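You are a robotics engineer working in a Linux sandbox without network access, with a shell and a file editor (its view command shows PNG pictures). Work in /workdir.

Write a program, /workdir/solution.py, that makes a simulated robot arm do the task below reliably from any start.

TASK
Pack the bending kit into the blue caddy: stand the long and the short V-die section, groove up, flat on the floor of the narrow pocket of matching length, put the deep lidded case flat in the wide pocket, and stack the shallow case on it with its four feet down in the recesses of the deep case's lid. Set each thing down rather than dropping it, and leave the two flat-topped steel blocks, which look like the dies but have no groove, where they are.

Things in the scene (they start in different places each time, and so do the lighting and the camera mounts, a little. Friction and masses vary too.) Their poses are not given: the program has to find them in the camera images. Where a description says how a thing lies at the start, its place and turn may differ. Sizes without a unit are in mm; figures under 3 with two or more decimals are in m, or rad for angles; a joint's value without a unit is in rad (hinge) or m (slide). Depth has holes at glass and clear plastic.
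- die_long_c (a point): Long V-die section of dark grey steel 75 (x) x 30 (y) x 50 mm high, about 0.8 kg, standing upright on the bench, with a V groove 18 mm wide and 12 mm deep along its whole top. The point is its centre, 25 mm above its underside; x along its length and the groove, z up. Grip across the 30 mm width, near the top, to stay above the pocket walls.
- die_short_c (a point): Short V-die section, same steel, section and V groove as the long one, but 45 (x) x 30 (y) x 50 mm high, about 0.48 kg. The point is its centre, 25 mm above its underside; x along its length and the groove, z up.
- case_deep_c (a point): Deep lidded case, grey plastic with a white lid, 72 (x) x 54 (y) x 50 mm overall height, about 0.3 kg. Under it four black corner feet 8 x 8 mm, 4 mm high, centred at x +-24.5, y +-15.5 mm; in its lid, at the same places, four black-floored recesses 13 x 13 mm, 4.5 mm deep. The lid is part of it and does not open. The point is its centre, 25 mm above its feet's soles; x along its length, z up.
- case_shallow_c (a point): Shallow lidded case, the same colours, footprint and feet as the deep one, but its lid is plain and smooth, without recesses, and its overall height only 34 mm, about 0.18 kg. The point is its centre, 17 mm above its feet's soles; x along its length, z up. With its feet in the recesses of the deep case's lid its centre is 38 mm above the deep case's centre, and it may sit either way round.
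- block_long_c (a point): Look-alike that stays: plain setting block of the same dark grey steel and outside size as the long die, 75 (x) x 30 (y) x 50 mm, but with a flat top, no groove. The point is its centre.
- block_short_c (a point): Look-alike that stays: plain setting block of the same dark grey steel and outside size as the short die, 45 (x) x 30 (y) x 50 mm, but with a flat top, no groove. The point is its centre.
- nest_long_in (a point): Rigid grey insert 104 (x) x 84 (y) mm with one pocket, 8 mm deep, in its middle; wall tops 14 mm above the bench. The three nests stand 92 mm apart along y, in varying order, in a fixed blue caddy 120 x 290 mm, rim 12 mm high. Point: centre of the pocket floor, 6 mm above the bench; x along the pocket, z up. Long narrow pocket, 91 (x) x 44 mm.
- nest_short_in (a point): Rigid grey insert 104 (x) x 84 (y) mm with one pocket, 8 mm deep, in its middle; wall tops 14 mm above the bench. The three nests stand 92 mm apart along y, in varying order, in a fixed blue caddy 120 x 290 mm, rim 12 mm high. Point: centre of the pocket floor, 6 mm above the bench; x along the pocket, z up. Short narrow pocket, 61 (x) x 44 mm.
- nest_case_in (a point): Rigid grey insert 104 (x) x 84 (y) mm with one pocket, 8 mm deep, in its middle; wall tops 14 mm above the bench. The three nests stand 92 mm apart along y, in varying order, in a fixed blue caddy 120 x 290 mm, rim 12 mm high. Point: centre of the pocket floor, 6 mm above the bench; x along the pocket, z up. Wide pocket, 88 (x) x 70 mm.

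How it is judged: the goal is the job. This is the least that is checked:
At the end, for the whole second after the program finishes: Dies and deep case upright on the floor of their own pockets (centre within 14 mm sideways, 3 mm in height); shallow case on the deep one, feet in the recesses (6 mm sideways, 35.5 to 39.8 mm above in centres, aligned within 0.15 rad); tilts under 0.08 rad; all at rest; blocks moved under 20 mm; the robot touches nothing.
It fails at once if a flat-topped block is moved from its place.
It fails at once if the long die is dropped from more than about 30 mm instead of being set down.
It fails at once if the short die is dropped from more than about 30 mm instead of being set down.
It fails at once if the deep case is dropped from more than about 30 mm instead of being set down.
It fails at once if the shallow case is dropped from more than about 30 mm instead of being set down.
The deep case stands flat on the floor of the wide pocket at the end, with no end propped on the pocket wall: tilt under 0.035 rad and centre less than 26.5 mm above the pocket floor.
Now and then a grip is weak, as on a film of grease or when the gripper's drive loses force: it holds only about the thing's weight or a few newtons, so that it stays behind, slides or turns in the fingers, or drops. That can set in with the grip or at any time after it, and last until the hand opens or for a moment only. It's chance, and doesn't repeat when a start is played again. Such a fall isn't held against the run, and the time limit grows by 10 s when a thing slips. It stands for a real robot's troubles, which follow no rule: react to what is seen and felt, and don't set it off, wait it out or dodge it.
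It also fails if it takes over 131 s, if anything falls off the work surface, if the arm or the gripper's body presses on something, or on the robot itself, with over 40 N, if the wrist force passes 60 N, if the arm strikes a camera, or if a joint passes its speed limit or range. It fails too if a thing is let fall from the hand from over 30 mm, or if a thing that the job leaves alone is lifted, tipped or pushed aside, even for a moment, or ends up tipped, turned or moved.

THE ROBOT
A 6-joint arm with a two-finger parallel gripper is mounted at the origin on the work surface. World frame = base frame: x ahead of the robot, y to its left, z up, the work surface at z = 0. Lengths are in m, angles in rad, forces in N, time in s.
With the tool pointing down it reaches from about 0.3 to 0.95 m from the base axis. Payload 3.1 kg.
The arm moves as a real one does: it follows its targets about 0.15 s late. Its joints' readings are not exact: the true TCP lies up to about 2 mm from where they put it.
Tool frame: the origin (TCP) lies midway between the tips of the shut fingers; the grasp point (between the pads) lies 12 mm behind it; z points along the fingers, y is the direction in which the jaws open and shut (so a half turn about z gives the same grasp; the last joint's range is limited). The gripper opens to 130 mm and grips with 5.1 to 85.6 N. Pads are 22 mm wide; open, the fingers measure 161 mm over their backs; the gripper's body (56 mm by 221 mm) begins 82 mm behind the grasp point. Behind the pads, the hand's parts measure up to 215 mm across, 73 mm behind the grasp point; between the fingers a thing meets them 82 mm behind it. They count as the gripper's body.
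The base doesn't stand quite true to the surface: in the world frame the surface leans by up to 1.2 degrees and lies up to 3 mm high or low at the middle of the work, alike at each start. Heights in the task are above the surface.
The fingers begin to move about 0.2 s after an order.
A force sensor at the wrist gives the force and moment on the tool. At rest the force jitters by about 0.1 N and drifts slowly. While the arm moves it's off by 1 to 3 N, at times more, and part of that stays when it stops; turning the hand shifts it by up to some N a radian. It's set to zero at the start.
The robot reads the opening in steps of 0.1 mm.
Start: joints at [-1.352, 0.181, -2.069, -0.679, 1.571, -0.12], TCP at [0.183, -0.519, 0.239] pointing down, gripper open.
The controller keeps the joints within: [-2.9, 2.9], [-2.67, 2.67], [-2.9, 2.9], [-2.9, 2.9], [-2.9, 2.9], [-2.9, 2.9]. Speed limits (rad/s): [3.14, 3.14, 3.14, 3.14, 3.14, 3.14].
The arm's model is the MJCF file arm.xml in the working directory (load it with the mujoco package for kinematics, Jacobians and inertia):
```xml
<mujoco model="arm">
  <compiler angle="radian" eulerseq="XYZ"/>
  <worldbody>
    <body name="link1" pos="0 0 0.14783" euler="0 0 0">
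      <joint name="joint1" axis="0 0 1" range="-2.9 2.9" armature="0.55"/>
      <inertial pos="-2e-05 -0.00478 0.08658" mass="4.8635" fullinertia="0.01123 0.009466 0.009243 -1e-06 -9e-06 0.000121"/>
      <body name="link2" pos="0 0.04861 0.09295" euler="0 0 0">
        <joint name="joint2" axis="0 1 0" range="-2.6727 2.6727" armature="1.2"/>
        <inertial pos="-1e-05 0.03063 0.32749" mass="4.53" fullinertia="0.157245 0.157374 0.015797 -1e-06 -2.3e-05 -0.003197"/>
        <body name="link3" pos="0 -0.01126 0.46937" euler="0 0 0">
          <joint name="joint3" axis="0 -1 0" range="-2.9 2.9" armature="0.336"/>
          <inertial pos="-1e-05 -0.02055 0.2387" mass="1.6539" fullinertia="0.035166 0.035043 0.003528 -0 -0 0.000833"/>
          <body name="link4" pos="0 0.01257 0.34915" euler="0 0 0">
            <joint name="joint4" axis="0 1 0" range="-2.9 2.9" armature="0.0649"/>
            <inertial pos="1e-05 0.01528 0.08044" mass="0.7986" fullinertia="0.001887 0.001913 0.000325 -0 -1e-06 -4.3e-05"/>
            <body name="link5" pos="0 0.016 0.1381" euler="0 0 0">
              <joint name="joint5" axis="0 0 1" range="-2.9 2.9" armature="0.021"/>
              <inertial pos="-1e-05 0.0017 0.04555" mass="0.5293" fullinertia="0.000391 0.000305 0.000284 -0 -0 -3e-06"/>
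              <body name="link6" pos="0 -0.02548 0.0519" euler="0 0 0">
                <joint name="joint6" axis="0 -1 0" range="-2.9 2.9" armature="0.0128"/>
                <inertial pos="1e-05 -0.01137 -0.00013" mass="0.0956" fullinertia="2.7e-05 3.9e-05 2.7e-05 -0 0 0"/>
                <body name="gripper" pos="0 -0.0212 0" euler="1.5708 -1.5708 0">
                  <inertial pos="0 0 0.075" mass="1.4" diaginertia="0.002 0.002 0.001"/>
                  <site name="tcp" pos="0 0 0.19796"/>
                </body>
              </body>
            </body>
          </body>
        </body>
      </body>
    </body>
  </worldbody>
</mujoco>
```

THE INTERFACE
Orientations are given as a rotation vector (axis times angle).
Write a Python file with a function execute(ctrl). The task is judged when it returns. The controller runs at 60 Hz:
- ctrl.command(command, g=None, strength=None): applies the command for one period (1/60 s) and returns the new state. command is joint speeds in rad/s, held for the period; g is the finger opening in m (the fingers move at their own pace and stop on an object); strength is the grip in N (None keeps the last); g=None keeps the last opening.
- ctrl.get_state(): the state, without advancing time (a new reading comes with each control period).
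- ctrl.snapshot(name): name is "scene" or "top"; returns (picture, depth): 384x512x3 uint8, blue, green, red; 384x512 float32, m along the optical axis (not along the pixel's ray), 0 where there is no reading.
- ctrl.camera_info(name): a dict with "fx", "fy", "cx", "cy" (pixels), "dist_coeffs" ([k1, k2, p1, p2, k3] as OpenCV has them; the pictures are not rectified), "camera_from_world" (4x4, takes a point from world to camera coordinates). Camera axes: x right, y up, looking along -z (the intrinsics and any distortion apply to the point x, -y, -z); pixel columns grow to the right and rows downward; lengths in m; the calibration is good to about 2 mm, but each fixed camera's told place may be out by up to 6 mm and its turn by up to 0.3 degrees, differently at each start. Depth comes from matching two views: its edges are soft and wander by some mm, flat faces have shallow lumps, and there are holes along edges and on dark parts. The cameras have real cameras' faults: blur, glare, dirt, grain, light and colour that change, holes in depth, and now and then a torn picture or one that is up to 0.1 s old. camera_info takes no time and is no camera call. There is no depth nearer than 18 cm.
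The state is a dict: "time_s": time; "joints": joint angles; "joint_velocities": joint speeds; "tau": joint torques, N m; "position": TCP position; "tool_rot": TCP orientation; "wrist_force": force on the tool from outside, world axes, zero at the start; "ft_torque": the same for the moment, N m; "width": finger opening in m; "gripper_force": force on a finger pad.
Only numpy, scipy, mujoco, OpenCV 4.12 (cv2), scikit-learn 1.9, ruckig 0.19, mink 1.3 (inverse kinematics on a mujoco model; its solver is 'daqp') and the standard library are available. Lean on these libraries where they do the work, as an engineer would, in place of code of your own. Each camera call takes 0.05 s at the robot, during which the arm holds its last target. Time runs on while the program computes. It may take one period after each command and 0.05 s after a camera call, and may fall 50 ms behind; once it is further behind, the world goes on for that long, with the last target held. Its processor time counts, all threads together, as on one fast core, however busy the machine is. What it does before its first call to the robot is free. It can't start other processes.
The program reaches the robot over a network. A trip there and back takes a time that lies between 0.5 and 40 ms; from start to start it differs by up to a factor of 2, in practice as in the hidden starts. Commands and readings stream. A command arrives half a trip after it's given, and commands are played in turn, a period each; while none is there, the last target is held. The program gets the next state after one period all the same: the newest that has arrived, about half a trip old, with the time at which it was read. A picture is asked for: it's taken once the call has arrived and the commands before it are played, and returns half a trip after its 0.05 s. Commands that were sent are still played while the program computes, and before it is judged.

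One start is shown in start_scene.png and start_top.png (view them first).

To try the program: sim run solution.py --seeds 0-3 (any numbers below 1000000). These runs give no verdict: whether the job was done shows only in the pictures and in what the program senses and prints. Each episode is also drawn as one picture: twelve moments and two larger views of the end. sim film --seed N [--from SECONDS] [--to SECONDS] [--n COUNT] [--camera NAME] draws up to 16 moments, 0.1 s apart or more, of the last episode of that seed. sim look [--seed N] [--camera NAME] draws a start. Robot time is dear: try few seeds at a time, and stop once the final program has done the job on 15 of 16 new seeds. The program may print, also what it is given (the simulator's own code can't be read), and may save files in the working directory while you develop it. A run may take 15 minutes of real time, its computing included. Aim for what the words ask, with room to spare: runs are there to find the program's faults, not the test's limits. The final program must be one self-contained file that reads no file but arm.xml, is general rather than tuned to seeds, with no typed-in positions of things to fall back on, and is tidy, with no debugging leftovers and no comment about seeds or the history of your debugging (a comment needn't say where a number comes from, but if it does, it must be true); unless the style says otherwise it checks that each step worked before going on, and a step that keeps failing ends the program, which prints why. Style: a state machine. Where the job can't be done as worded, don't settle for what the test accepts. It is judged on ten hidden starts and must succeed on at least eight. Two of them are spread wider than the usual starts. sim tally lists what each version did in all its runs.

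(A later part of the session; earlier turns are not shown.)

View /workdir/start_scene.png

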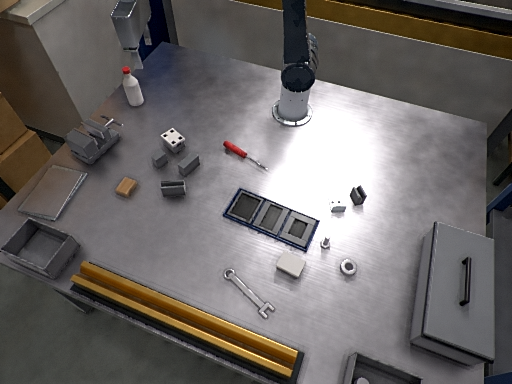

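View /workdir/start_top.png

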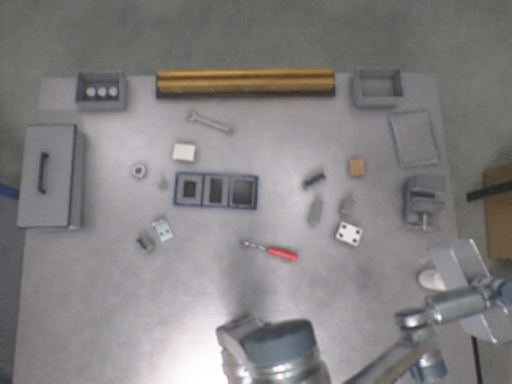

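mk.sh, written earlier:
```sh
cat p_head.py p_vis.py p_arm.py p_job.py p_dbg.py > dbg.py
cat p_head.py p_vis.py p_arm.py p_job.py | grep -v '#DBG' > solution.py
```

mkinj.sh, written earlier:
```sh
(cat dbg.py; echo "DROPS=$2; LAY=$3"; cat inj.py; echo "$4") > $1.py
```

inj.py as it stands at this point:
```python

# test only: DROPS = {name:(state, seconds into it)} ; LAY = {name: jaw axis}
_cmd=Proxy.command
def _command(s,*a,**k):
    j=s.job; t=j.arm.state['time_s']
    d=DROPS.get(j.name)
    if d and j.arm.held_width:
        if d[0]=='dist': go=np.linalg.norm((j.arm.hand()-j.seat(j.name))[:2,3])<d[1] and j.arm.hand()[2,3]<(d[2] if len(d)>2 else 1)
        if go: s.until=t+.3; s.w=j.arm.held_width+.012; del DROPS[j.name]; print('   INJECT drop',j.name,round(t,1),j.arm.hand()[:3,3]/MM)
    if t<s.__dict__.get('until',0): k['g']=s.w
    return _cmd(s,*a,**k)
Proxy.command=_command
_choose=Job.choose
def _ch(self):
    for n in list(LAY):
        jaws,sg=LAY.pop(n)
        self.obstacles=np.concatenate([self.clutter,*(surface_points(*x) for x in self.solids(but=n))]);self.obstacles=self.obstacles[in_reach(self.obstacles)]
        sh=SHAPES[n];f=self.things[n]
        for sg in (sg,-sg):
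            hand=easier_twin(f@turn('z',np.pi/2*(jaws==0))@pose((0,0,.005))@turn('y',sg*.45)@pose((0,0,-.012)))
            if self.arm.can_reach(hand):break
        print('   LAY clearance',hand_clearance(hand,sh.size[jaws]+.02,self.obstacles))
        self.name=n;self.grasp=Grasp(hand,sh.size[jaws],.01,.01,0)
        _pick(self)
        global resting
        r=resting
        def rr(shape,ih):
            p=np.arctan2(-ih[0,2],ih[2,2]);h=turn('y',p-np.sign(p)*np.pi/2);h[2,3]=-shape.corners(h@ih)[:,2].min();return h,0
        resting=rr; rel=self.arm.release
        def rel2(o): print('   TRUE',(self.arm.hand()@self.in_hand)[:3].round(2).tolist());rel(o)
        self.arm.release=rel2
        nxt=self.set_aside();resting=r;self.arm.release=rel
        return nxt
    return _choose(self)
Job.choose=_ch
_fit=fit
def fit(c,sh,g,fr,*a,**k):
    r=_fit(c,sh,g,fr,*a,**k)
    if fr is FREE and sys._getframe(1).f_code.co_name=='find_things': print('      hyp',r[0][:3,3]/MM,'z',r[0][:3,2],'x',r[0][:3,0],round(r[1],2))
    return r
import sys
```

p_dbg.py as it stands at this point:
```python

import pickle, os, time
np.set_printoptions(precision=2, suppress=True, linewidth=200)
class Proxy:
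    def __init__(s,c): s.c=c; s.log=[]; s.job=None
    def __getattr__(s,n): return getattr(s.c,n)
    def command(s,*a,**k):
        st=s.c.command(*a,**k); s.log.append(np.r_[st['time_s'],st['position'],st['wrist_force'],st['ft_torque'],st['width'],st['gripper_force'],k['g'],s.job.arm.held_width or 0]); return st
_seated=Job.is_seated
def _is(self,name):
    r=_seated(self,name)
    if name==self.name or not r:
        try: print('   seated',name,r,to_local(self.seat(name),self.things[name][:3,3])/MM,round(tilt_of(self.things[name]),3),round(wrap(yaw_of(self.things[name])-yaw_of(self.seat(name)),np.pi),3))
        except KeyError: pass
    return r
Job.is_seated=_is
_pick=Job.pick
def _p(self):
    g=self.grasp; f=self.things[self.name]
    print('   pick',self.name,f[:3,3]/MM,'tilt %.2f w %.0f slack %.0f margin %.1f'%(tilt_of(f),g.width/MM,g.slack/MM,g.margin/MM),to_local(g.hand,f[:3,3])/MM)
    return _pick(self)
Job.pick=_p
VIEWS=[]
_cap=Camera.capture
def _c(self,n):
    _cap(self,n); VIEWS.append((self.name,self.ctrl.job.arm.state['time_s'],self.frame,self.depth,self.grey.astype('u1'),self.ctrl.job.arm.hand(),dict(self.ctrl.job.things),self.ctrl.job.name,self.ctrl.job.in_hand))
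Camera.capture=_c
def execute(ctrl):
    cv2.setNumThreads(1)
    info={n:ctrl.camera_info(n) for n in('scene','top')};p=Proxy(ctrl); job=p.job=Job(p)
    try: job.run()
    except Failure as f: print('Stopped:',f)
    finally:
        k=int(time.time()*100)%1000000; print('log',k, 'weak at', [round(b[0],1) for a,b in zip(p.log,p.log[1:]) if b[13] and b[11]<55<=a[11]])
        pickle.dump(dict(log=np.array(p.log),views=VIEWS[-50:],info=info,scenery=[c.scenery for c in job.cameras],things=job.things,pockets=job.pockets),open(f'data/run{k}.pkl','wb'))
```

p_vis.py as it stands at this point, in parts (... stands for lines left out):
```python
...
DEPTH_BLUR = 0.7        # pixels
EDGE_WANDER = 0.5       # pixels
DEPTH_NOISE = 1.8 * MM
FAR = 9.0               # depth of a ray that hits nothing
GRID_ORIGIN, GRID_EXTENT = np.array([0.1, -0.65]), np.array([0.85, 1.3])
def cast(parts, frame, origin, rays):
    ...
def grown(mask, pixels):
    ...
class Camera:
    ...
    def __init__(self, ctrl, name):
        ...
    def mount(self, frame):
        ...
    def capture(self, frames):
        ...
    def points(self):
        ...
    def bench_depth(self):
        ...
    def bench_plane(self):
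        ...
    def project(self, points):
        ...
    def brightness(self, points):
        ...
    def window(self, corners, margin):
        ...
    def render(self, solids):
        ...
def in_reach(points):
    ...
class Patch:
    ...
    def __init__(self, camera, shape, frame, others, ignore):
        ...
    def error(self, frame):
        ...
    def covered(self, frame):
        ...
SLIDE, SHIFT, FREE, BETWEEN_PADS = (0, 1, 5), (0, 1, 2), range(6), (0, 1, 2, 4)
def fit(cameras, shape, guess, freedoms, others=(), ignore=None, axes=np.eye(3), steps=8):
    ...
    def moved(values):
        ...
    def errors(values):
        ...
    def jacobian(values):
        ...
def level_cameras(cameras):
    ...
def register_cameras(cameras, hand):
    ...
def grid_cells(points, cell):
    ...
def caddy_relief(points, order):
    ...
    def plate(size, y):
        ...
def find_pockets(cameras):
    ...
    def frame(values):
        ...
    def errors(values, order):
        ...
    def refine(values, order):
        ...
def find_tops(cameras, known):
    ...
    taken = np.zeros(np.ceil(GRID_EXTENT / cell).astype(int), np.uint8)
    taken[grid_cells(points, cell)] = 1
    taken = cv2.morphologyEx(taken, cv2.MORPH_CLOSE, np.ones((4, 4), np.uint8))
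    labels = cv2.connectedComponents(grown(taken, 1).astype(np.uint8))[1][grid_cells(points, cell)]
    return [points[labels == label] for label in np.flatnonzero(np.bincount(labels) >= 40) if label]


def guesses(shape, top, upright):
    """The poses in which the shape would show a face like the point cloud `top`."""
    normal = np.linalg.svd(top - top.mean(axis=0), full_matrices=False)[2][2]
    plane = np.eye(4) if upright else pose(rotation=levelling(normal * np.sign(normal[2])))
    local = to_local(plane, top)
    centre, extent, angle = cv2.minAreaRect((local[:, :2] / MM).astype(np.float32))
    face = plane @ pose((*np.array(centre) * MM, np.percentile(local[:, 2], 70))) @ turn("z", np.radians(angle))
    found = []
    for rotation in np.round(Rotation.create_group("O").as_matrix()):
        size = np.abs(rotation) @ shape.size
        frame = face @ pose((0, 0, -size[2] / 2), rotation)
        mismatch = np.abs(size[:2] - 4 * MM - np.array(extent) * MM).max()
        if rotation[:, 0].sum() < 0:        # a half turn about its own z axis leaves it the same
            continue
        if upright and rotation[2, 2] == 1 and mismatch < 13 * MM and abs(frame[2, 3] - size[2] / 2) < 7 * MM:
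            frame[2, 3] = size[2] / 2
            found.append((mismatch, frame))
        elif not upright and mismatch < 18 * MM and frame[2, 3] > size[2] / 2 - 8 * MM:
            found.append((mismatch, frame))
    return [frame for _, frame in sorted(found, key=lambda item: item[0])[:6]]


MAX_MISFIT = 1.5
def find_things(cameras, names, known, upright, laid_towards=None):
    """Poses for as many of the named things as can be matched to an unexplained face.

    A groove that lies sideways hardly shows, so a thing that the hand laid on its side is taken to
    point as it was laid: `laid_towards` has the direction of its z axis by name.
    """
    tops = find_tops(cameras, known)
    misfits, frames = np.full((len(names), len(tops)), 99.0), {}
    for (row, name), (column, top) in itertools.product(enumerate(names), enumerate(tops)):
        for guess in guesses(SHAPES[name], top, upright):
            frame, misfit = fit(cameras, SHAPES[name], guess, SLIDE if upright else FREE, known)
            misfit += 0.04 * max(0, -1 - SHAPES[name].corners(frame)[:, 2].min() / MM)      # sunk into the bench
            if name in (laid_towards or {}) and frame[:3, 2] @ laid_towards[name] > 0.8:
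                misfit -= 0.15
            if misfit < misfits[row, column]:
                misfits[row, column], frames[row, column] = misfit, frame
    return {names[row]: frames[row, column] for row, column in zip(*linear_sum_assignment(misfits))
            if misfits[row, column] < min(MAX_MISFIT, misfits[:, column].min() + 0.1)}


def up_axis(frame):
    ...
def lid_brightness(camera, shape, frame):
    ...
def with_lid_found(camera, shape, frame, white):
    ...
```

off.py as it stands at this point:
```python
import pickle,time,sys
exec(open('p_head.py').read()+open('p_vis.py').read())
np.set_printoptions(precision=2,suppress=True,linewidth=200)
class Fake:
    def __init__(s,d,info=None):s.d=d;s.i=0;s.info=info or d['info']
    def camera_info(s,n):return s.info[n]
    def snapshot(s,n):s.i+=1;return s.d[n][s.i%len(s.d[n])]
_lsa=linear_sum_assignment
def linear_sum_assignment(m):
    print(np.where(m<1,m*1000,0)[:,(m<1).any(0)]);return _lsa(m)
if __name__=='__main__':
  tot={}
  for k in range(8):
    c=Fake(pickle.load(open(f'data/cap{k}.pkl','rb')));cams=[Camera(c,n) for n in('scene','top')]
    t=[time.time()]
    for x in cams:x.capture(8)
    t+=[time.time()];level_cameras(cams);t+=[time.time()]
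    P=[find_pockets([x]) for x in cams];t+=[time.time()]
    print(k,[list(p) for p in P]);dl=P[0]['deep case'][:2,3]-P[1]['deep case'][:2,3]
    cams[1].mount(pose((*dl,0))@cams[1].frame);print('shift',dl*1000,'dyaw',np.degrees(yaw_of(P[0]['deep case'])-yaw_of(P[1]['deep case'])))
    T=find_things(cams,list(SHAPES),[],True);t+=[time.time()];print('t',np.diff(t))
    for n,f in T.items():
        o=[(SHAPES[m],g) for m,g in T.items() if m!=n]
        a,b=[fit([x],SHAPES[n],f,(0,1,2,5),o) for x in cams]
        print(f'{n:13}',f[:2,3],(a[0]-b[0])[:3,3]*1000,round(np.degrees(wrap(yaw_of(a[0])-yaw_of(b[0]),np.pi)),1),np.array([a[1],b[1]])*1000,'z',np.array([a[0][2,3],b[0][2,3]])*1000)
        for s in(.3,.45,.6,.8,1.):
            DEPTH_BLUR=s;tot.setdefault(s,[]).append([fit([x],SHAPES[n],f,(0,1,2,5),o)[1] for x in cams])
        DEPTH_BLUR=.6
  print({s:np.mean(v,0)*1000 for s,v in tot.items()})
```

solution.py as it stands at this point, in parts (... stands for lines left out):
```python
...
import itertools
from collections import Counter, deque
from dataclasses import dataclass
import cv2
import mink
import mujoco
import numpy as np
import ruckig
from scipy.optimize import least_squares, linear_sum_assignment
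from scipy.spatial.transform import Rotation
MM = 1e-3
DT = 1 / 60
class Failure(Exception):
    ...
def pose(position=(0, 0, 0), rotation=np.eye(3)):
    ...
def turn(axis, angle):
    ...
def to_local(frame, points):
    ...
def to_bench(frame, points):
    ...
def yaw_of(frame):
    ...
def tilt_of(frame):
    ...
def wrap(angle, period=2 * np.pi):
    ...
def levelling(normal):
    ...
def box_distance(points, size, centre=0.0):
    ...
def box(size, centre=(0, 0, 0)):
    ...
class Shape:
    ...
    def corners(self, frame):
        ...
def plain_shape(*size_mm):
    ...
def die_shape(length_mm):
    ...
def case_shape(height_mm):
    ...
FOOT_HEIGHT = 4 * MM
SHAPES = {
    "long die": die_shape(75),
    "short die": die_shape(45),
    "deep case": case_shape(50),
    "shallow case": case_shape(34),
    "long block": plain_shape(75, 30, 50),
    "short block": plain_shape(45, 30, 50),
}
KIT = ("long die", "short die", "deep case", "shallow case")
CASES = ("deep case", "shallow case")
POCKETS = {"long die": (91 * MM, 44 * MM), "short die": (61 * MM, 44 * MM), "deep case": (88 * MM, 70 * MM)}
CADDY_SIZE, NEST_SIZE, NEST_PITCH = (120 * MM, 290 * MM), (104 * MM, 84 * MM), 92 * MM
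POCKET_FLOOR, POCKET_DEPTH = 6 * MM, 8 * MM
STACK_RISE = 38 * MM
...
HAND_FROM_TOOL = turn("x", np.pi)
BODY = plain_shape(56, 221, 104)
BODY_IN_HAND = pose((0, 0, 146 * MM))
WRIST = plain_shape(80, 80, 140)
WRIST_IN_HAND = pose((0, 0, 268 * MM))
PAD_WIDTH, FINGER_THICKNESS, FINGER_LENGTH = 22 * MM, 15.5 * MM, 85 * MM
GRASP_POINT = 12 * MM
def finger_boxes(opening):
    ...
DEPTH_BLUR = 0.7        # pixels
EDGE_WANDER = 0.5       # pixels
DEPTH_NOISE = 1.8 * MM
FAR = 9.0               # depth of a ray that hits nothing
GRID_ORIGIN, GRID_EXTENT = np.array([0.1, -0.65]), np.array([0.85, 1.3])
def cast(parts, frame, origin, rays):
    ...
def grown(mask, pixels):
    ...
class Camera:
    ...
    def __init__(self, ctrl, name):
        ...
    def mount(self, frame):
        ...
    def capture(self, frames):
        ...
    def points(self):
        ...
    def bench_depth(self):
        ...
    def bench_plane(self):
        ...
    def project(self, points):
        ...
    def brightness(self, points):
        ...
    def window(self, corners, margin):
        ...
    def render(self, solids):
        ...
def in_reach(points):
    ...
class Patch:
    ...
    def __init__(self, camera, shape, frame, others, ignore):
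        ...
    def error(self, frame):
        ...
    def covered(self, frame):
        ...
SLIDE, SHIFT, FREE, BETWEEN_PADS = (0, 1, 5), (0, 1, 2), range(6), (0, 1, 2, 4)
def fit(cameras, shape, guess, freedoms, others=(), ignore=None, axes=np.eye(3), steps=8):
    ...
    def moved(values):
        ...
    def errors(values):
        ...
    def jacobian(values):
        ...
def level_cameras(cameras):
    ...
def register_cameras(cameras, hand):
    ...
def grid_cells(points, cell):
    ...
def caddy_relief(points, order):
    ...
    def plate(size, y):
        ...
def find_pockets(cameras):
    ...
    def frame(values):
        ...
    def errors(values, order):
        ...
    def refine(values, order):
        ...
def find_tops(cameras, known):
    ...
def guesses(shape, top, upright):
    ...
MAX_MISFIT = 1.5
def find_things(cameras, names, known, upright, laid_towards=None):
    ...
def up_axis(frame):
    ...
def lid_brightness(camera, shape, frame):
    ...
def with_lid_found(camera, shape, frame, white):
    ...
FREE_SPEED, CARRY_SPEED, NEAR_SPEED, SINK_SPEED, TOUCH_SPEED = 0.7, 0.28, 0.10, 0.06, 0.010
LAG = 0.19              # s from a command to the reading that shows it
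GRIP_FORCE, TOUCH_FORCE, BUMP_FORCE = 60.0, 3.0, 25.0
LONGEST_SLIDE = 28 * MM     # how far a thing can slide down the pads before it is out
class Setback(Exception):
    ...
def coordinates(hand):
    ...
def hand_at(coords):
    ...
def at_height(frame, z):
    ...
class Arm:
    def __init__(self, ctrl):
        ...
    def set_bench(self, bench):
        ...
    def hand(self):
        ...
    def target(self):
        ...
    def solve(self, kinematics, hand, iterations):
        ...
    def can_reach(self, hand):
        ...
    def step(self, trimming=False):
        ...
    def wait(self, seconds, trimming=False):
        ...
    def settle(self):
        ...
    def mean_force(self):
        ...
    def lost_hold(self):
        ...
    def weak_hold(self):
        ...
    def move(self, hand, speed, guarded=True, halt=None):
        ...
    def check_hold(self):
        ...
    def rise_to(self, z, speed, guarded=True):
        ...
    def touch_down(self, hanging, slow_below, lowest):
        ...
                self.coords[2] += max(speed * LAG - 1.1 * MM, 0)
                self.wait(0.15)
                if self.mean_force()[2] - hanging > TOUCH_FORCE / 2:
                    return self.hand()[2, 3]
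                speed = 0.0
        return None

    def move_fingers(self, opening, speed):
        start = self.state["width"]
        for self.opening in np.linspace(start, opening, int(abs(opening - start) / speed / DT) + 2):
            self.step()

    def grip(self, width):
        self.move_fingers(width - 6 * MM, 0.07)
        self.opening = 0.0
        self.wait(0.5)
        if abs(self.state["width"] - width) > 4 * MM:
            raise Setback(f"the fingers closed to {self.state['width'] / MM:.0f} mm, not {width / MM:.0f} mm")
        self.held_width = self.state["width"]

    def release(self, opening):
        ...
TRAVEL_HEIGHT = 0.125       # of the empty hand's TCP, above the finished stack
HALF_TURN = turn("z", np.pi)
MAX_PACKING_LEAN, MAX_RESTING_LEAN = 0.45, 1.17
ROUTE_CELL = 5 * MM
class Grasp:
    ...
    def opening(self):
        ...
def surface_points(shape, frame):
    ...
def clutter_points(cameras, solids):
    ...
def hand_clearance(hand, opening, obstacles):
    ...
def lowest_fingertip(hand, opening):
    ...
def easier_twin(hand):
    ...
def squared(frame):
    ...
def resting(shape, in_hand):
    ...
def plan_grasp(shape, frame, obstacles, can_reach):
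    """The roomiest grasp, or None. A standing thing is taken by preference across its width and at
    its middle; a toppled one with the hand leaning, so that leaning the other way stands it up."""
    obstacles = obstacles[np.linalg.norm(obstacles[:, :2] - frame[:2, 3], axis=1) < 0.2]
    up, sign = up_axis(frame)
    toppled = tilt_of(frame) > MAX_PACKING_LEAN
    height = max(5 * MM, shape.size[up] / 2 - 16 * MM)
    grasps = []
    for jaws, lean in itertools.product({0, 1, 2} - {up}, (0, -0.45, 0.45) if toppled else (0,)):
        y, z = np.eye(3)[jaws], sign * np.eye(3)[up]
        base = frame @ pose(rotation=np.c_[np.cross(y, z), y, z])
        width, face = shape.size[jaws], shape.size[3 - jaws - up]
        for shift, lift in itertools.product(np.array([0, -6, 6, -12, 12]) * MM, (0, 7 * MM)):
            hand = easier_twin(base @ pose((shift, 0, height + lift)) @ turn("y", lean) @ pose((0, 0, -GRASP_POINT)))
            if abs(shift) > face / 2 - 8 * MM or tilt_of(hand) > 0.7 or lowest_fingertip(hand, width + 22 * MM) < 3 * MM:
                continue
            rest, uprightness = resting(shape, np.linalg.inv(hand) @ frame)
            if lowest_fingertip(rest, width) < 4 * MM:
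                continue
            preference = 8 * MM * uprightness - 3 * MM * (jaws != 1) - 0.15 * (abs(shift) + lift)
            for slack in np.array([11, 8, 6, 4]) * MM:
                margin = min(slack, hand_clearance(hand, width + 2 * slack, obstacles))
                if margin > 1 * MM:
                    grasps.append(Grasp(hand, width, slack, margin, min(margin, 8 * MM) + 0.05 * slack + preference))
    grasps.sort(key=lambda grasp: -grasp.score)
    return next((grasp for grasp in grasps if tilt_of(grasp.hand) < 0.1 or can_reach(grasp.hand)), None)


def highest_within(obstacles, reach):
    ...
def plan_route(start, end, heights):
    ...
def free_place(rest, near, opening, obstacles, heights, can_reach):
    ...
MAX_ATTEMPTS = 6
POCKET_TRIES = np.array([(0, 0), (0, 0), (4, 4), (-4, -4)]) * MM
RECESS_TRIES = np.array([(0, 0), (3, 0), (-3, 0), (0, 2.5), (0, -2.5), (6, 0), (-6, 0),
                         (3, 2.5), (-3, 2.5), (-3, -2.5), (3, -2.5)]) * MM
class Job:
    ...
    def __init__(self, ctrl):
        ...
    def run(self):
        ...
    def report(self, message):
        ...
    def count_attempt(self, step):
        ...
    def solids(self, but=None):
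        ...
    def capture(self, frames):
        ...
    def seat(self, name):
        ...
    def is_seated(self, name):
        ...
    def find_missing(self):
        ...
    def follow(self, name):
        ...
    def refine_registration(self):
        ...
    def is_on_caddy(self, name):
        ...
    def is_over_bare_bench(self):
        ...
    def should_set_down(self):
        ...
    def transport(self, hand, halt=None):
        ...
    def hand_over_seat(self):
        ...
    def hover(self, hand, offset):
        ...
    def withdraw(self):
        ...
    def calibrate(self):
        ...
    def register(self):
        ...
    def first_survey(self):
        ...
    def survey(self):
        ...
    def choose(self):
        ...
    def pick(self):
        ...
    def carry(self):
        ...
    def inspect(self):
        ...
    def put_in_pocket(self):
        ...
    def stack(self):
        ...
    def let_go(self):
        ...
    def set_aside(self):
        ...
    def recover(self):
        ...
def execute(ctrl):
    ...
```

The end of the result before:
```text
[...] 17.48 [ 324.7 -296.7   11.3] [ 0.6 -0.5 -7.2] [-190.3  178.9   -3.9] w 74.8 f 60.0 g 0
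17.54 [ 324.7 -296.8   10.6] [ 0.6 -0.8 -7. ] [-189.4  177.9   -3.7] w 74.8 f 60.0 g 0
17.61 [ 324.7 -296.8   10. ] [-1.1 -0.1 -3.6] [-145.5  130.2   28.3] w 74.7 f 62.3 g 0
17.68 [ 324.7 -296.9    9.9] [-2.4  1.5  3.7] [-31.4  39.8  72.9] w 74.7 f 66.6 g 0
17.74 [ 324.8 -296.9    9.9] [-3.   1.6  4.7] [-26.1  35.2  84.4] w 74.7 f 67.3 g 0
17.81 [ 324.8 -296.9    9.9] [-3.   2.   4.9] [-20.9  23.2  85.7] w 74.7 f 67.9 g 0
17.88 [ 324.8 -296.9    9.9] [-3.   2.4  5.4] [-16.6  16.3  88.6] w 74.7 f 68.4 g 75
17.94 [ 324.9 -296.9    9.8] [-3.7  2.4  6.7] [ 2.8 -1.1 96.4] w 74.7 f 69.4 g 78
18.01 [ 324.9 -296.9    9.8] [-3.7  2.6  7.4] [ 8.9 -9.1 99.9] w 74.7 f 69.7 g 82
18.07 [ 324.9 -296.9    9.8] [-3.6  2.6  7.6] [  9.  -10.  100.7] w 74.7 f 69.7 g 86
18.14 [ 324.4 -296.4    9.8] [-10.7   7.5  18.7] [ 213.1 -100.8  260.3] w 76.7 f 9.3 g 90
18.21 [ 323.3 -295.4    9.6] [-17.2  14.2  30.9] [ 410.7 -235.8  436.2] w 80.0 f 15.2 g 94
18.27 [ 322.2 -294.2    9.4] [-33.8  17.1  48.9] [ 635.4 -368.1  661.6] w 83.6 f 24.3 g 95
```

```bash
cd /workdir; python - <<'E'
s=open('p_arm.py').read()
s=s.replace('''    def move_fingers(self, opening, speed):
        start = self.state["width"]
        for self.opening in np.linspace(start, opening, int(abs(opening - start) / speed / DT) + 2):
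            self.step()
''','''    def move_fingers(self, opening, speed):
        """Open or close gradually, giving way upwards so that a dragging fingertip can't jam."""
        start = self.state["width"]
        for self.opening in np.linspace(start, opening, int(abs(opening - start) / speed / DT) + 2):
            if self.state["wrist_force"][2] > 2 * TOUCH_FORCE:
                self.coords[2] += TOUCH_SPEED * DT
            self.step()
''')
open('p_arm.py','w').write(s)
s=open('p_job.py').read()
s=s.replace("(0, 7 * MM)):\n            hand = easier","(0, 4 * MM, 8 * MM)):\n            hand = easier").replace("width + 22 * MM) < 3 * MM","width + 22 * MM) < 6 * MM").replace("lowest_fingertip(rest, width) < 4 * MM","lowest_fingertip(rest, width) < 7 * MM")
open('p_job.py','w').write(s)
s=open('inj.py').read()
s=s.replace("pose((0,0,.005))","pose((-sg*SH,0,.005))").replace("        self.arm.release=rel2\n","        self.arm.release=rel2; print('   tip',lowest_fingertip(rr(sh,self.in_hand)[0],.05))\n").replace("resting=r;self.arm.release=rel","resting=r;self.arm.release=rel;self.laid_towards.clear()")
open('inj.py','w').write(s+"SH=.009\n")
E
sh mk.sh; python - <<'E'
exec(open('solution.py').read())
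for sg in(1,-1):
  hand=pose((-sg*.009,0,.005))@turn('y',sg*.45)@pose((0,0,-.012));ih=np.linalg.inv(hand)
  p=np.arctan2(-ih[0,2],ih[2,2]);h=turn('y',p-np.sign(p)*np.pi/2);h[2,3]=-SHAPES['long die'].corners(h@turn('z',0)@ih@turn('z',np.pi/2))[:,2].min();print(lowest_fingertip(h,.05))
E
```

```text
-0.009124504535214198
-0.009124504535214198
```

```bash
cd /workdir; sed -i 's/SH=.009/SH=-.009/' inj.py; sh mkinj.sh ic "{}" "{'long die':(0,1),'deep case':(0,1)}" "Job.carry=Job.set_aside"
python - <<'E'
s=open('ic.py').read()
s=s.replace("Job.carry=Job.set_aside","""_c2=Job.choose
def _c3(self):
    if not LAY:
        for n in KIT:
            if n not in self.placed and tilt_of(self.things[n])<.3: self.placed[n]=(self.things[n],np.zeros(3))
    return _c2(self)
Job.choose=_c3
Job.is_seated=lambda s,n:True
""")
open('ic.py','w').write(s)
open('id.py','w').write(s.replace("{'long die':(0,1),'deep case':(0,1)}","{'short die':(0,-1),'long die':(0,-1)}"))
E
sim run ic.py --seeds 5; sim run id.py --seeds 4
```

```text
seed 5: ran (78.53 s, 1.96 s of it while the program computed)
  peaks (forces smoothed over 0.04 s; joint_speed as a share of its limit): {'wrist_N': 8.3, 'joint_speed': 0.83}
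  printed:
       register scene [-0.16  2.58  0.66] 1.2861874128571624
       register top [1.76 0.36 0.42] 1.4631139399340367
       LAY clearance 0.037172096973280166
       tip 0.008875495464785808
       TRUE [[-0.62, -0.0, -0.78, 0.33], [-0.78, -0.0, 0.62, 0.43], [-0.01, 1.0, -0.0, 0.01]]
    [ 21.3 s] long die: set aside
          hyp [332.93 426.88  14.9 ] z [ 0.78 -0.62 -0.02] x [ 0.62  0.78 -0.01] 0.79
          hyp [332.1  427.49  14.74] z [-0.78  0.63  0.01] x [ 0.63  0.78 -0.  ] 0.67
       LAY clearance 0.04045227846993736
       tip 0.02087549546478574
       TRUE [[0.74, -0.0, 0.67, 0.42], [0.67, -0.0, -0.74, 0.37], [0.0, 1.0, -0.0, 0.03]]
    [ 38.4 s] deep case: set aside
          hyp [417.74 372.87  24.46] z [ 0.67 -0.75  0.02] x [0.74 0.67 0.04] 1.07
          hyp [420.5  369.82  24.59] z [-0.67  0.74 -0.04] x [0.74 0.67 0.03] 1.07
          hyp [418.43 371.85  29.4 ] z [-0.06  0.12 -0.99] x [0.73 0.68 0.04] 1.67
          hyp [418.18 372.31  25.43] z [ 0.07 -0.11  0.99] x [0.73 0.68 0.03] 1.67
       pick long die [332.1  427.49  14.74] tilt 1.57 w 75 slack 11 margin 11.0 [3.91 0.   3.9 ]
    [ 56.2 s] long die: set aside
          hyp [297.36 378.14  20.55] z [ 0.04 -0.   -1.  ] x [0.63 0.77 0.02] 1.08
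          hyp [297.64 377.85  24.12] z [-0.01 -0.01  1.  ] x [0.63 0.78 0.01] 0.63
          hyp [296.16 378.87  26.82] z [ 0.79 -0.6  -0.13] x [ 0.6   0.8  -0.01] 2.13
          hyp [298.7  376.94  27.37] z [-0.78  0.6   0.18] x [0.62 0.79 0.02] 2.19
       pick deep case [417.74 372.87  24.46] tilt 1.57 w 72 slack 11 margin 11.0 [-4.78  0.    2.1 ]
    [ 74.1 s] deep case: set aside
          hyp [413.1  407.88  28.08] z [-0.01  0.03 -1.  ] x [0.7  0.71 0.01] 0.96
          hyp [413.07 408.    23.98] z [ 0.01 -0.01  1.  ] x [0.7  0.71 0.  ] 0.96
          hyp [412.53 408.46  22.79] z [ 0.68 -0.73  0.04] x [0.73 0.68 0.01] 1.31
          hyp [415.1  405.68  23.2 ] z [-0.69  0.72 -0.04] x [0.72 0.69 0.02] 1.33
    [ 76.3 s] job: the kit is packed
    log 344957 weak at []
seed 5 drawn, picture: /workdir/pics/film_25_5.png
1 run
seed 4: ran (110.03 s, 3.6 s of it while the program computed)
  peaks (forces smoothed over 0.04 s; joint_speed as a share of its limit): {'wrist_N': 8.26, 'joint_speed': 0.83}
  printed:
       register scene [4.76 1.84 0.61] 1.3896351481704918
       register top [ 3.02 -1.21  1.39] 1.5862664559128783
       LAY clearance 0.03355452650634374
       tip 0.008875495464785835
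       TRUE [[-0.86, -0.0, 0.51, 0.4], [-0.51, 0.0, -0.86, 0.23], [-0.0, -1.0, -0.0, 0.01]]
    [ 20.4 s] short die: set aside
          hyp [396.33 233.76  14.47] z [ 0.52 -0.85 -0.02] x [ 0.85  0.52 -0.  ] 0.72
          hyp [396.02 234.19  14.42] z [-0.52  0.85  0.02] x [ 0.85  0.52 -0.01] 0.79
          hyp [396.77 234.32  14.19] z [ 0.84  0.54 -0.01] x [-0.54  0.84 -0.05] 1.14
          hyp [395.76 233.6   14.15] z [-0.85 -0.53 -0.02] x [-0.53  0.85 -0.04] 1.13
       LAY clearance 0.03523165583627813
       tip 0.008875495464785863
       TRUE [[0.68, -0.0, 0.73, 0.4], [-0.73, 0.0, 0.68, -0.42], [-0.0, -1.0, -0.0, 0.01]]
    [ 36.5 s] long die: set aside
          hyp [ 398.85 -419.29   14.51] z [0.72 0.7  0.  ] x [-0.7   0.72  0.01] 1.11
          hyp [ 397.93 -420.4    14.28] z [-0.73 -0.69 -0.05] x [-0.69  0.73  0.01] 0.97
       pick long die [ 397.93 -420.4    14.28] tilt 1.57 w 75 slack 11 margin 11.0 [-3.91 -0.    3.9 ]
    [ 52.7 s] long die: set aside
          hyp [ 392.3  -427.03   32.52] z [ 0.73  0.67 -0.15] x [-0.68  0.73 -0.01] 2.16
          hyp [ 391.94 -427.31   31.36] z [-0.67 -0.71  0.21] x [-0.72  0.69  0.03] 2.28
          hyp [ 391.83 -427.5    27.63] z [-0.01 -0.02  1.  ] x [-0.69  0.73  0.  ] 1.51
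          hyp [ 391.31 -427.63   24.54] z [ 0.03  0.05 -1.  ] x [-0.67  0.74  0.01] 1.12
       pick long die [ 391.31 -427.63   24.54] tilt 3.14 w 30 slack 11 margin 11.0 [-3.91  0.    3.9 ]
    [ 68.0 s] long die: set aside
          hyp [ 395.36 -417.04   38.84] z [-0.73  0.66 -0.18] x [ 0.33  0.11 -0.94] 2.5
          hyp [ 395.29 -416.91   41.53] z [ 0.67 -0.73  0.14] x [ 0.35  0.14 -0.93] 2.56
          hyp [ 401.01 -419.48   41.18] z [-0.49 -0.5  -0.72] x [ 0.54  0.47 -0.7 ] 2.21
          hyp [ 400.8  -419.97   40.37] z [0.57 0.63 0.52] x [ 0.42  0.32 -0.85] 2.08
          hyp [ 396.99 -418.91   37.24] z [ 0.69 -0.7   0.19] x [-0.35 -0.09  0.93] 2.52
          hyp [ 396.26 -418.14   37.64] z [-0.71  0.66 -0.24] x [-0.43 -0.13  0.89] 2.57
          hyp [ 401.27 -418.8    40.5 ] z [0.49 0.61 0.62] x [-0.5  -0.38  0.78] 2.29
          hyp [ 400.32 -420.94   38.34] z [-0.49 -0.53 -0.69] x [-0.55 -0.42  0.72] 2.27
          hyp [ 397.22 -418.94   37.47] z [-0.62  0.75 -0.24] x [ 0.37  0.01 -0.93] 2.52
          hyp [ 399.16 -420.9    37.58] z [ 0.59 -0.75  0.29] x [ 0.38 -0.05 -0.92] 2.5
          hyp [ 398.53 -421.4    39.28] z [-0.4  -0.69 -0.6 ] x [ 0.59  0.3  -0.75] 2.65
          hyp [ 399.2  -419.76   42.35] z [0.4  0.76 0.51] x [ 0.55  0.25 -0.8 ] 2.68
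          hyp [ 397.11 -417.46   37.48] z [-0.51  0.81 -0.29] x [ 0.4  -0.08 -0.91] 2.65
          hyp [ 396.27 -417.94   39.42] z [ 0.66 -0.74  0.13] x [ 0.33  0.13 -0.93] 2.54
          hyp [ 398.78 -421.06   39.85] z [-0.38 -0.69 -0.62] x [ 0.6   0.33 -0.73] 2.64
          hyp [ 399.23 -419.36   41.09] z [0.35 0.76 0.55] x [ 0.54  0.31 -0.78] 2.66
          hyp [ 396.36 -418.03   38.17] z [-0.66  0.72 -0.2 ] x [ 0.4   0.11 -0.91] 2.51
          hyp [ 396.38 -417.37   39.98] z [ 0.69 -0.7   0.19] x [ 0.39  0.14 -0.91] 2.57
          hyp [ 397.51 -422.31   39.63] z [-0.51 -0.74 -0.44] x [ 0.49  0.17 -0.85] 2.51
          hyp [ 399.46 -419.88   41.17] z [0.44 0.8  0.4 ] x [ 0.48  0.17 -0.86] 2.58
          hyp [ 400.01 -418.33   44.69] z [-0.14 -0.09 -0.99] x [ 0.72  0.68 -0.16] 2.22
          hyp [ 398.59 -419.23   45.22] z [0.22 0.07 0.97] x [ 0.67  0.72 -0.2 ] 2.42
          hyp [ 401.02 -421.97   48.43] z [ 0.21 -0.46 -0.86] x [ 0.84  0.53 -0.09] 2.71
          hyp [ 400.5  -419.87   49.78] z [-0.21  0.51  0.83] x [ 0.81  0.57 -0.14] 2.81
          hyp [ 396.16 -422.03   36.79] z [-0.74 -0.67  0.04] x [0.03 0.02 1.  ] 1.08
          hyp [ 398.78 -420.66   36.38] z [0.73 0.69 0.01] x [ 0.   -0.01  1.  ] 1.44
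       pick long die [ 396.16 -422.03   36.79] tilt 1.57 w 30 slack 11 margin 11.0 [-9.35  0.   -7.36]
    [ 88.7 s] long die: set aside
          hyp [ 388.21 -431.36   19.8 ] z [-0.    0.01 -1.  ] x [0.75 0.66 0.  ] 0.97
          hyp [ 388.29 -431.22   24.46] z [-0.03  0.02  1.  ] x [0.74 0.67 0.01] 0.86
       pick short die [396.33 233.76  14.47] tilt 1.57 w 45 slack 11 margin 11.0 [ 3.91 -0.    3.9 ]
    [105.5 s] short die: set aside
          hyp [394.08 235.55  22.34] z [-0.85 -0.53 -0.04] x [-0.06  0.01  1.  ] 1.04
          hyp [396.59 236.99  22.99] z [0.85 0.52 0.02] x [-0.04  0.03  1.  ] 1.05
          hyp [395.5  236.32  20.65] z [ 0.04 -0.04 -1.  ] x [0.85 0.53 0.01] 0.95
          hyp [395.6  236.26  24.12] z [-0.02  0.02  1.  ] x [0.85 0.53 0.01] 0.71
          hyp [395.73 235.57  26.72] z [0.88 0.47 0.11] x [-0.48  0.86  0.16] 2.0
          hyp [395.26 235.09  27.32] z [-0.88 -0.47 -0.08] x [-0.48  0.87  0.15] 2.0
    [107.8 s] job: the kit is packed
    log 358116 weak at []
seed 4 drawn, picture: /workdir/pics/film_26_4.png
1 run
```

```bash
cd /workdir; cat > off3.py <<'E'
import pickle,sys
exec(open('p_head.py').read()+open('p_vis.py').read())
from off import Fake
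np.set_printoptions(precision=2,suppress=True,linewidth=200)
def load(k,t):
    d=pickle.load(open(f'data/run{k}.pkl','rb'));cams=[Camera(Fake(d),n) for n in('scene','top')]
    for c,sc in zip(cams,d['scenery']):
        v=next(v for v in d['views'] if v[0]==c.name and v[1]>t);c.mount(v[2]);c.depth=v[3];c.grey=v[4].astype('f4');c.scenery=sc
    return cams,v[6]
def lying(p,z):
    z=np.r_[z,0];z/=np.linalg.norm(z);x=np.cross([0,0,1],z);return pose((*p,.015),np.c_[x,np.cross(z,x),z])
C=[(344957,21.3,'long die',lying((.3325,.427),(-.78,.62))),(344957,38.4,'long die',lying((.3325,.427),(-.78,.62))),(358116,20.4,'short die',lying((.396,.234),(.51,-.86))),(358116,52.7,'short die',lying((.396,.234),(.51,-.86))),(358116,36.5,'long die',lying((.398,-.42),(.73,.68)))]
if __name__=='__main__':
  rows=[]
  for k,t,n,f in C:
    cams,T=load(k,t);r=[];o=[(SHAPES[m],g) for m,g in T.items() if m!=n]
    for c in cams:
        u,v=c.project(f[None,:3,3])[0].astype(int);w=np.s_[v-18:v+18,u-18:u+18]
        res=[fit([c],SHAPES[n],g,FREE,o) for g in(f,f@turn('x',np.pi))];print(k,n,c.name,np.array([x[1] for x in res]),'facing',(c.origin-f[:3,3])@f[:3,2])
        r.append(cv2.cvtColor(cv2.normalize(c.grey[w],None,0,255,cv2.NORM_MINMAX).astype('u1'),cv2.COLOR_GRAY2BGR))
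        r.append(cv2.applyColorMap(np.clip(np.nan_to_num(c.points()[w][...,2])*7000+20,0,255).astype('u1'),cv2.COLORMAP_TURBO))
    rows.append(np.hstack(r))
  cv2.imwrite('o.png',cv2.resize(np.vstack(rows),None,fx=8,fy=8,interpolation=cv2.INTER_NEAREST))
E
python off3.py
```

View /workdir/o.png

```text
344957 long die scene [0.63 0.8 ] facing -0.6703679094090684
344957 long die top [0.62 0.6 ] facing -0.20347532047756914
344957 long die scene [0.6  0.79] facing -0.6703679094090684
344957 long die top [0.63 0.61] facing -0.20347532047756914
358116 short die scene [0.6  0.65] facing 0.31570703527127764
358116 short die top [0.6  0.58] facing 0.13902051751505082
358116 short die scene [0.64 0.64] facing 0.31570703527127764
358116 short die top [0.66 0.65] facing 0.13902051751505082
358116 long die scene [0.7  0.83] facing 0.9227587870345565
358116 long die top [0.76 0.75] facing 0.17508675103144944
```

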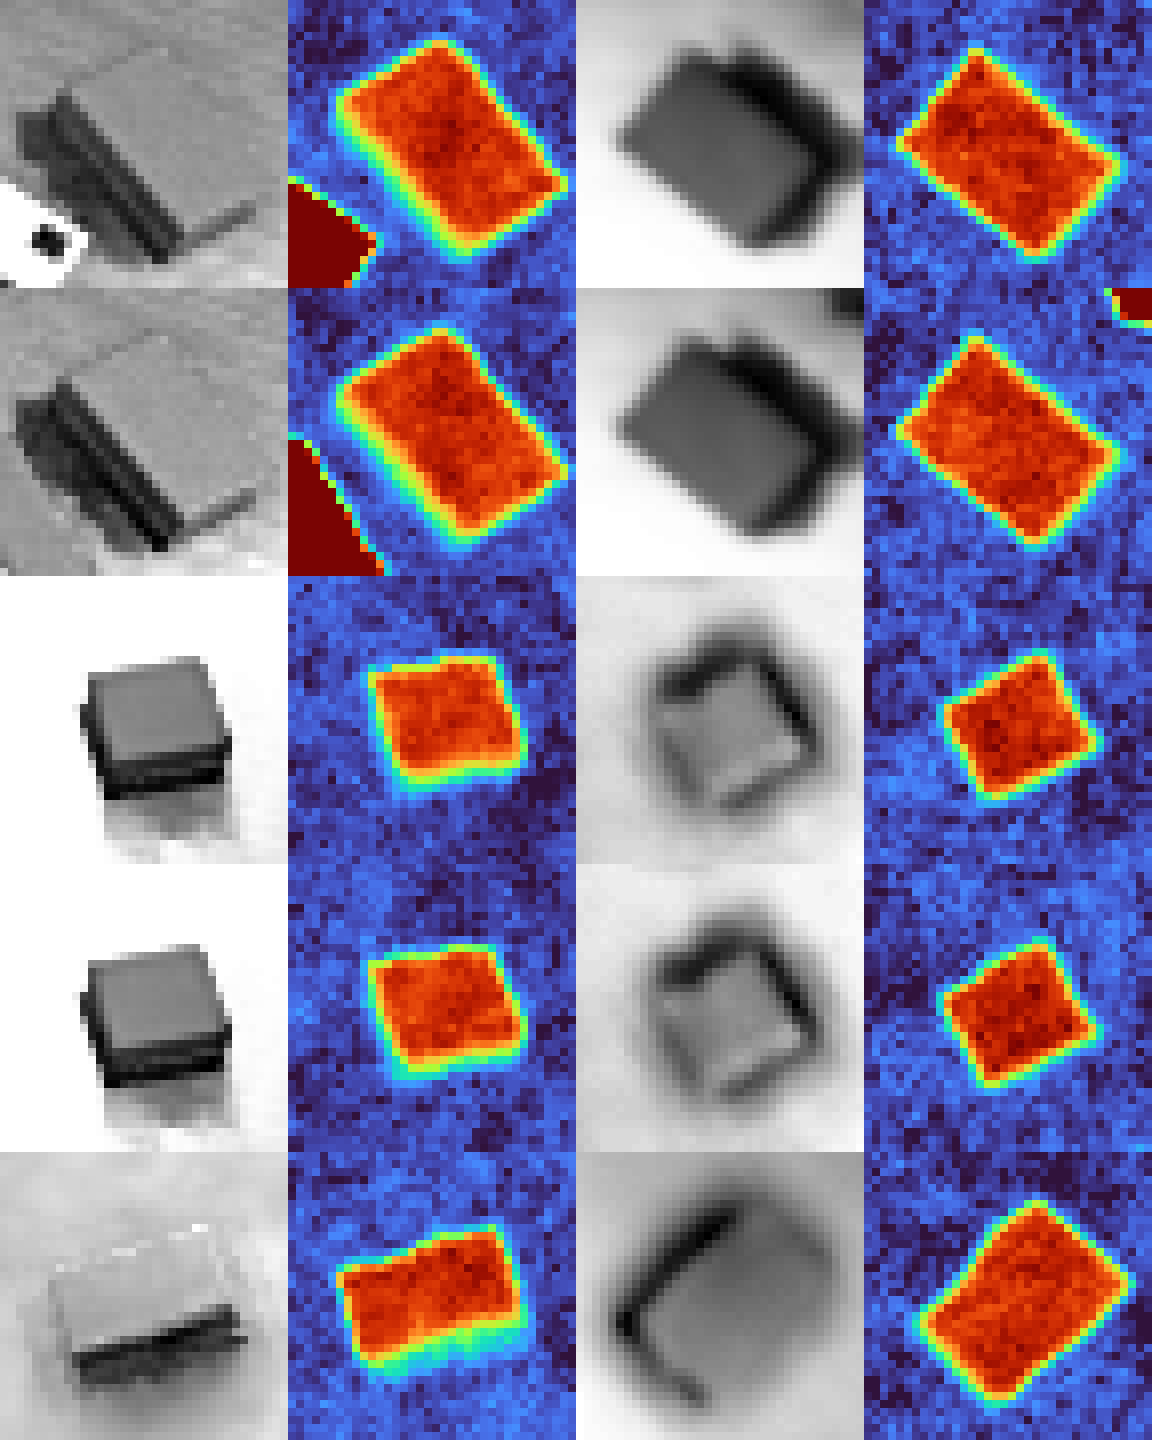

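```bash
cd /workdir; python - <<'E'
s=open('p_vis.py').read()
s=s.replace('''        for guess in guesses(SHAPES[name], top, upright):
            frame, misfit = fit(cameras, SHAPES[name], guess, SLIDE if upright else FREE, known)
            misfit += 0.04 * max(0, -1 - SHAPES[name].corners(frame)[:, 2].min() / MM)      # sunk into the bench
''','''        shape, freedoms = SHAPES[name], SLIDE if upright else FREE
        for guess in guesses(shape, top, upright):
            frame, misfit = fit(cameras, shape, guess, freedoms, known)
            if misfit > 1.3 * MAX_MISFIT:
                continue
            # Judged camera by camera, since what disagreement is left between them would drown the groove.
            misfit = np.mean([fit([camera], shape, frame, freedoms, known, steps=5)[1] for camera in cameras])
            misfit += 0.04 * max(0, -1 - shape.corners(frame)[:, 2].min() / MM)     # sunk into the bench
''')
a=s.index('def guesses');b=s.index('    found = []')
s=s[:a]+'''def guesses(shape, top, upright):
    """The poses in which the shape would show a face like the point cloud `top`."""
    found = poses_under(shape, top[top[:, 2] > np.percentile(top[:, 2], 85) - 12 * MM], np.eye(4), upright)
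    normal = np.linalg.svd(top - top.mean(axis=0), full_matrices=False)[2][2]
    if not upright and abs(normal[2]) < np.cos(0.15):
        found += poses_under(shape, top, pose(rotation=levelling(normal * np.sign(normal[2]))), upright)
    return found


def poses_under(shape, points, plane, upright):
    """The poses that put a face of about the right size on points that lie parallel to `plane`."""
    local = to_local(plane, points)
    centre, extent, angle = cv2.minAreaRect((local[:, :2] / MM).astype(np.float32))
    face = plane @ pose((*np.array(centre) * MM, np.percentile(local[:, 2], 70))) @ turn("z", np.radians(angle))
'''+s[b:]
open('p_vis.py','w').write(s)
s=open('inj.py').read()
s=s.replace("fr is FREE and","fr is FREE and len(c)==2 and r[1]<1.6 and")
open('inj.py','w').write(s)
E
cat > off4.py <<'E'
from off3 import *
import time
for k,t,n,f in C+[(358116,52.7,'long die',None),(358116,68,'long die',None),(358116,70.5,'long die',None),(358116,88.7,'long die',None),(358116,105.5,'short die',None),(344957,38.4,'deep case',None),(319601,70,'shallow case',None)]:
    cams,T=load(k,t);t0=time.time()
    if k==319601:T=pickle.load(open(f'data/run{k}.pkl','rb'))['views'][-20][6]
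    r=find_things(cams,[n],[(SHAPES[m],g) for m,g in T.items() if m!=n],False).get(n)
    print(k,t,n,r is not None and (r[:3,3]*1000,r[:3,2]),f is not None and f[:3,2],round(time.time()-t0,2))
E
OMP_NUM_THREADS=1 python off4.py; cat >> off.py <<'E'
E
sed -i 's/print(np.where(m<1,m\*1000,0)\[:,(m<1).any(0)\])/print(np.sort(m,0)[:2,(m<9).any(0)].T.tolist() and np.sort(m,0)[:2,(m<9).any(0)])/; /for n,f in T.items():/,$d' off.py; echo "    print(list(T))" >> off.py; OMP_NUM_THREADS=1 python off.py
```

```text
344957 21.3 long die (array([332.08, 427.45,  14.77]), array([-0.78,  0.62,  0.01])) [-0.78  0.62  0.  ] 0.15
344957 38.4 long die (array([332.24, 427.53,  14.68]), array([-0.79,  0.62, -0.  ])) [-0.78  0.62  0.  ] 0.35
358116 20.4 short die (array([396.36, 233.8 ,  14.56]), array([ 0.52, -0.85, -0.02])) [ 0.51 -0.86  0.  ] 0.22
358116 52.7 short die (array([396.98, 233.7 ,  14.87]), array([ 0.53, -0.85,  0.01])) [ 0.51 -0.86  0.  ] 0.21
358116 36.5 long die (array([ 398.88, -419.52,   14.61]), array([0.73, 0.69, 0.02])) [0.73 0.68 0.  ] 0.13
358116 52.7 long die (array([ 391.37, -427.78,   24.86]), array([ 0.06,  0.05, -1.  ])) False 0.44
358116 68 long die (array([ 396.95, -422.73,   36.98]), array([-0.74, -0.67, -0.04])) False 0.31
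358116 70.5 long die (array([ 397.11, -422.89,   36.42]), array([-0.74, -0.67, -0.05])) False 0.31
358116 88.7 long die (array([ 388.75, -430.95,   24.72]), array([-0.03,  0.03,  1.  ])) False 0.27
358116 105.5 short die (array([395.76, 236.42,  24.42]), array([0.  , 0.01, 1.  ])) False 0.27
344957 38.4 deep case (array([417.82, 372.93,  24.4 ]), array([ 0.67, -0.74,  0.04])) False 0.19
319601 70 shallow case (array([586.8 ,   4.15,  72.42]), array([-0.01,  0.02, -1.  ])) False 0.14
0 [['deep case', 'long die', 'short die'], ['deep case', 'long die', 'short die']]
shift [-7.39 -3.48] dyaw 0.10848176007673
[[ 0.61  0.57  0.85  0.77  0.56  0.65]
 [ 1.48  1.38 99.   99.    1.31  1.33]]
t [0.05 0.01 0.29 0.29]
['long die', 'short die', 'deep case', 'shallow case', 'long block', 'short block']
1 [['short die', 'long die', 'deep case'], ['short die', 'long die', 'deep case']]
shift [-5.73 -0.36] dyaw -0.4911433436111594
[[ 0.63  0.83  0.9   0.57  0.91  0.7 ]
 [ 1.39 99.    1.43  1.36 99.    1.51]]
t [0.03 0.01 0.25 0.29]
['long die', 'short die', 'deep case', 'shallow case', 'long block', 'short block']
2 [['long die', 'short die', 'deep case'], ['long die', 'short die', 'deep case']]
shift [-3.05  1.76] dyaw -0.1710348557711805
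[[ 0.61  0.82  0.66  0.55  0.57  0.82]
 [ 1.16 99.    1.49  1.65  1.27 99.  ]]
t [0.03 0.01 0.27 0.3 ]
['long die', 'short die', 'deep case', 'shallow case', 'long block', 'short block']
3 [['short die', 'deep case', 'long die'], ['short die', 'deep case', 'long die']]
shift [0.31 0.35] dyaw 0.4201547739820539
[[ 0.66  0.87  0.71  0.63  0.81  0.59]
 [ 1.29 99.    1.43  1.59 99.    1.33]]
t [0.03 0.01 0.25 0.29]
['long die', 'short die', 'deep case', 'shallow case', 'long block', 'short block']
4 [['short die', 'deep case', 'long die'], ['short die', 'deep case', 'long die']]
shift [ 0.11 -6.65] dyaw -0.2035527135478848
[[ 0.65  0.67  0.7   0.65  0.57  0.87]
 [ 1.47  1.37 99.    1.35  1.29 99.  ]]
t [0.03 0.01 0.25 0.26]
['long die', 'short die', 'deep case', 'shallow case', 'long block', 'short block']
5 [['deep case', 'long die', 'short die'], ['deep case', 'long die', 'short die']]
shift [3.22 0.14] dyaw 0.2964026849888345
[[ 0.78  0.59  0.88  0.64  0.57  0.61]
 [99.    1.54 99.    1.47  1.45  1.24]]
t [0.03 0.01 0.24 0.27]
['long die', 'short die', 'deep case', 'shallow case', 'long block', 'short block']
6 [['short die', 'long die', 'deep case'], ['short die', 'long die', 'deep case']]
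shift [ 3.83 -2.89] dyaw 0.19003164887305848
[[ 0.64  0.65  0.67  0.82  0.62  0.68]
 [99.    1.37  1.31 99.    1.34  1.52]]
t [0.03 0.01 0.24 0.28]
['long die', 'short die', 'deep case', 'shallow case', 'long block', 'short block']
7 [['long die', 'short die', 'deep case'], ['long die', 'short die', 'deep case']]
shift [3.49 1.87] dyaw -0.7076830054833452
[[ 0.67  0.7   0.9   0.87  0.55  0.71]
 [ 1.34  1.46  1.51 99.    1.54 99.  ]]
t [0.03 0.01 0.24 0.26]
['long die', 'short die', 'deep case', 'shallow case', 'long block', 'short block']
```

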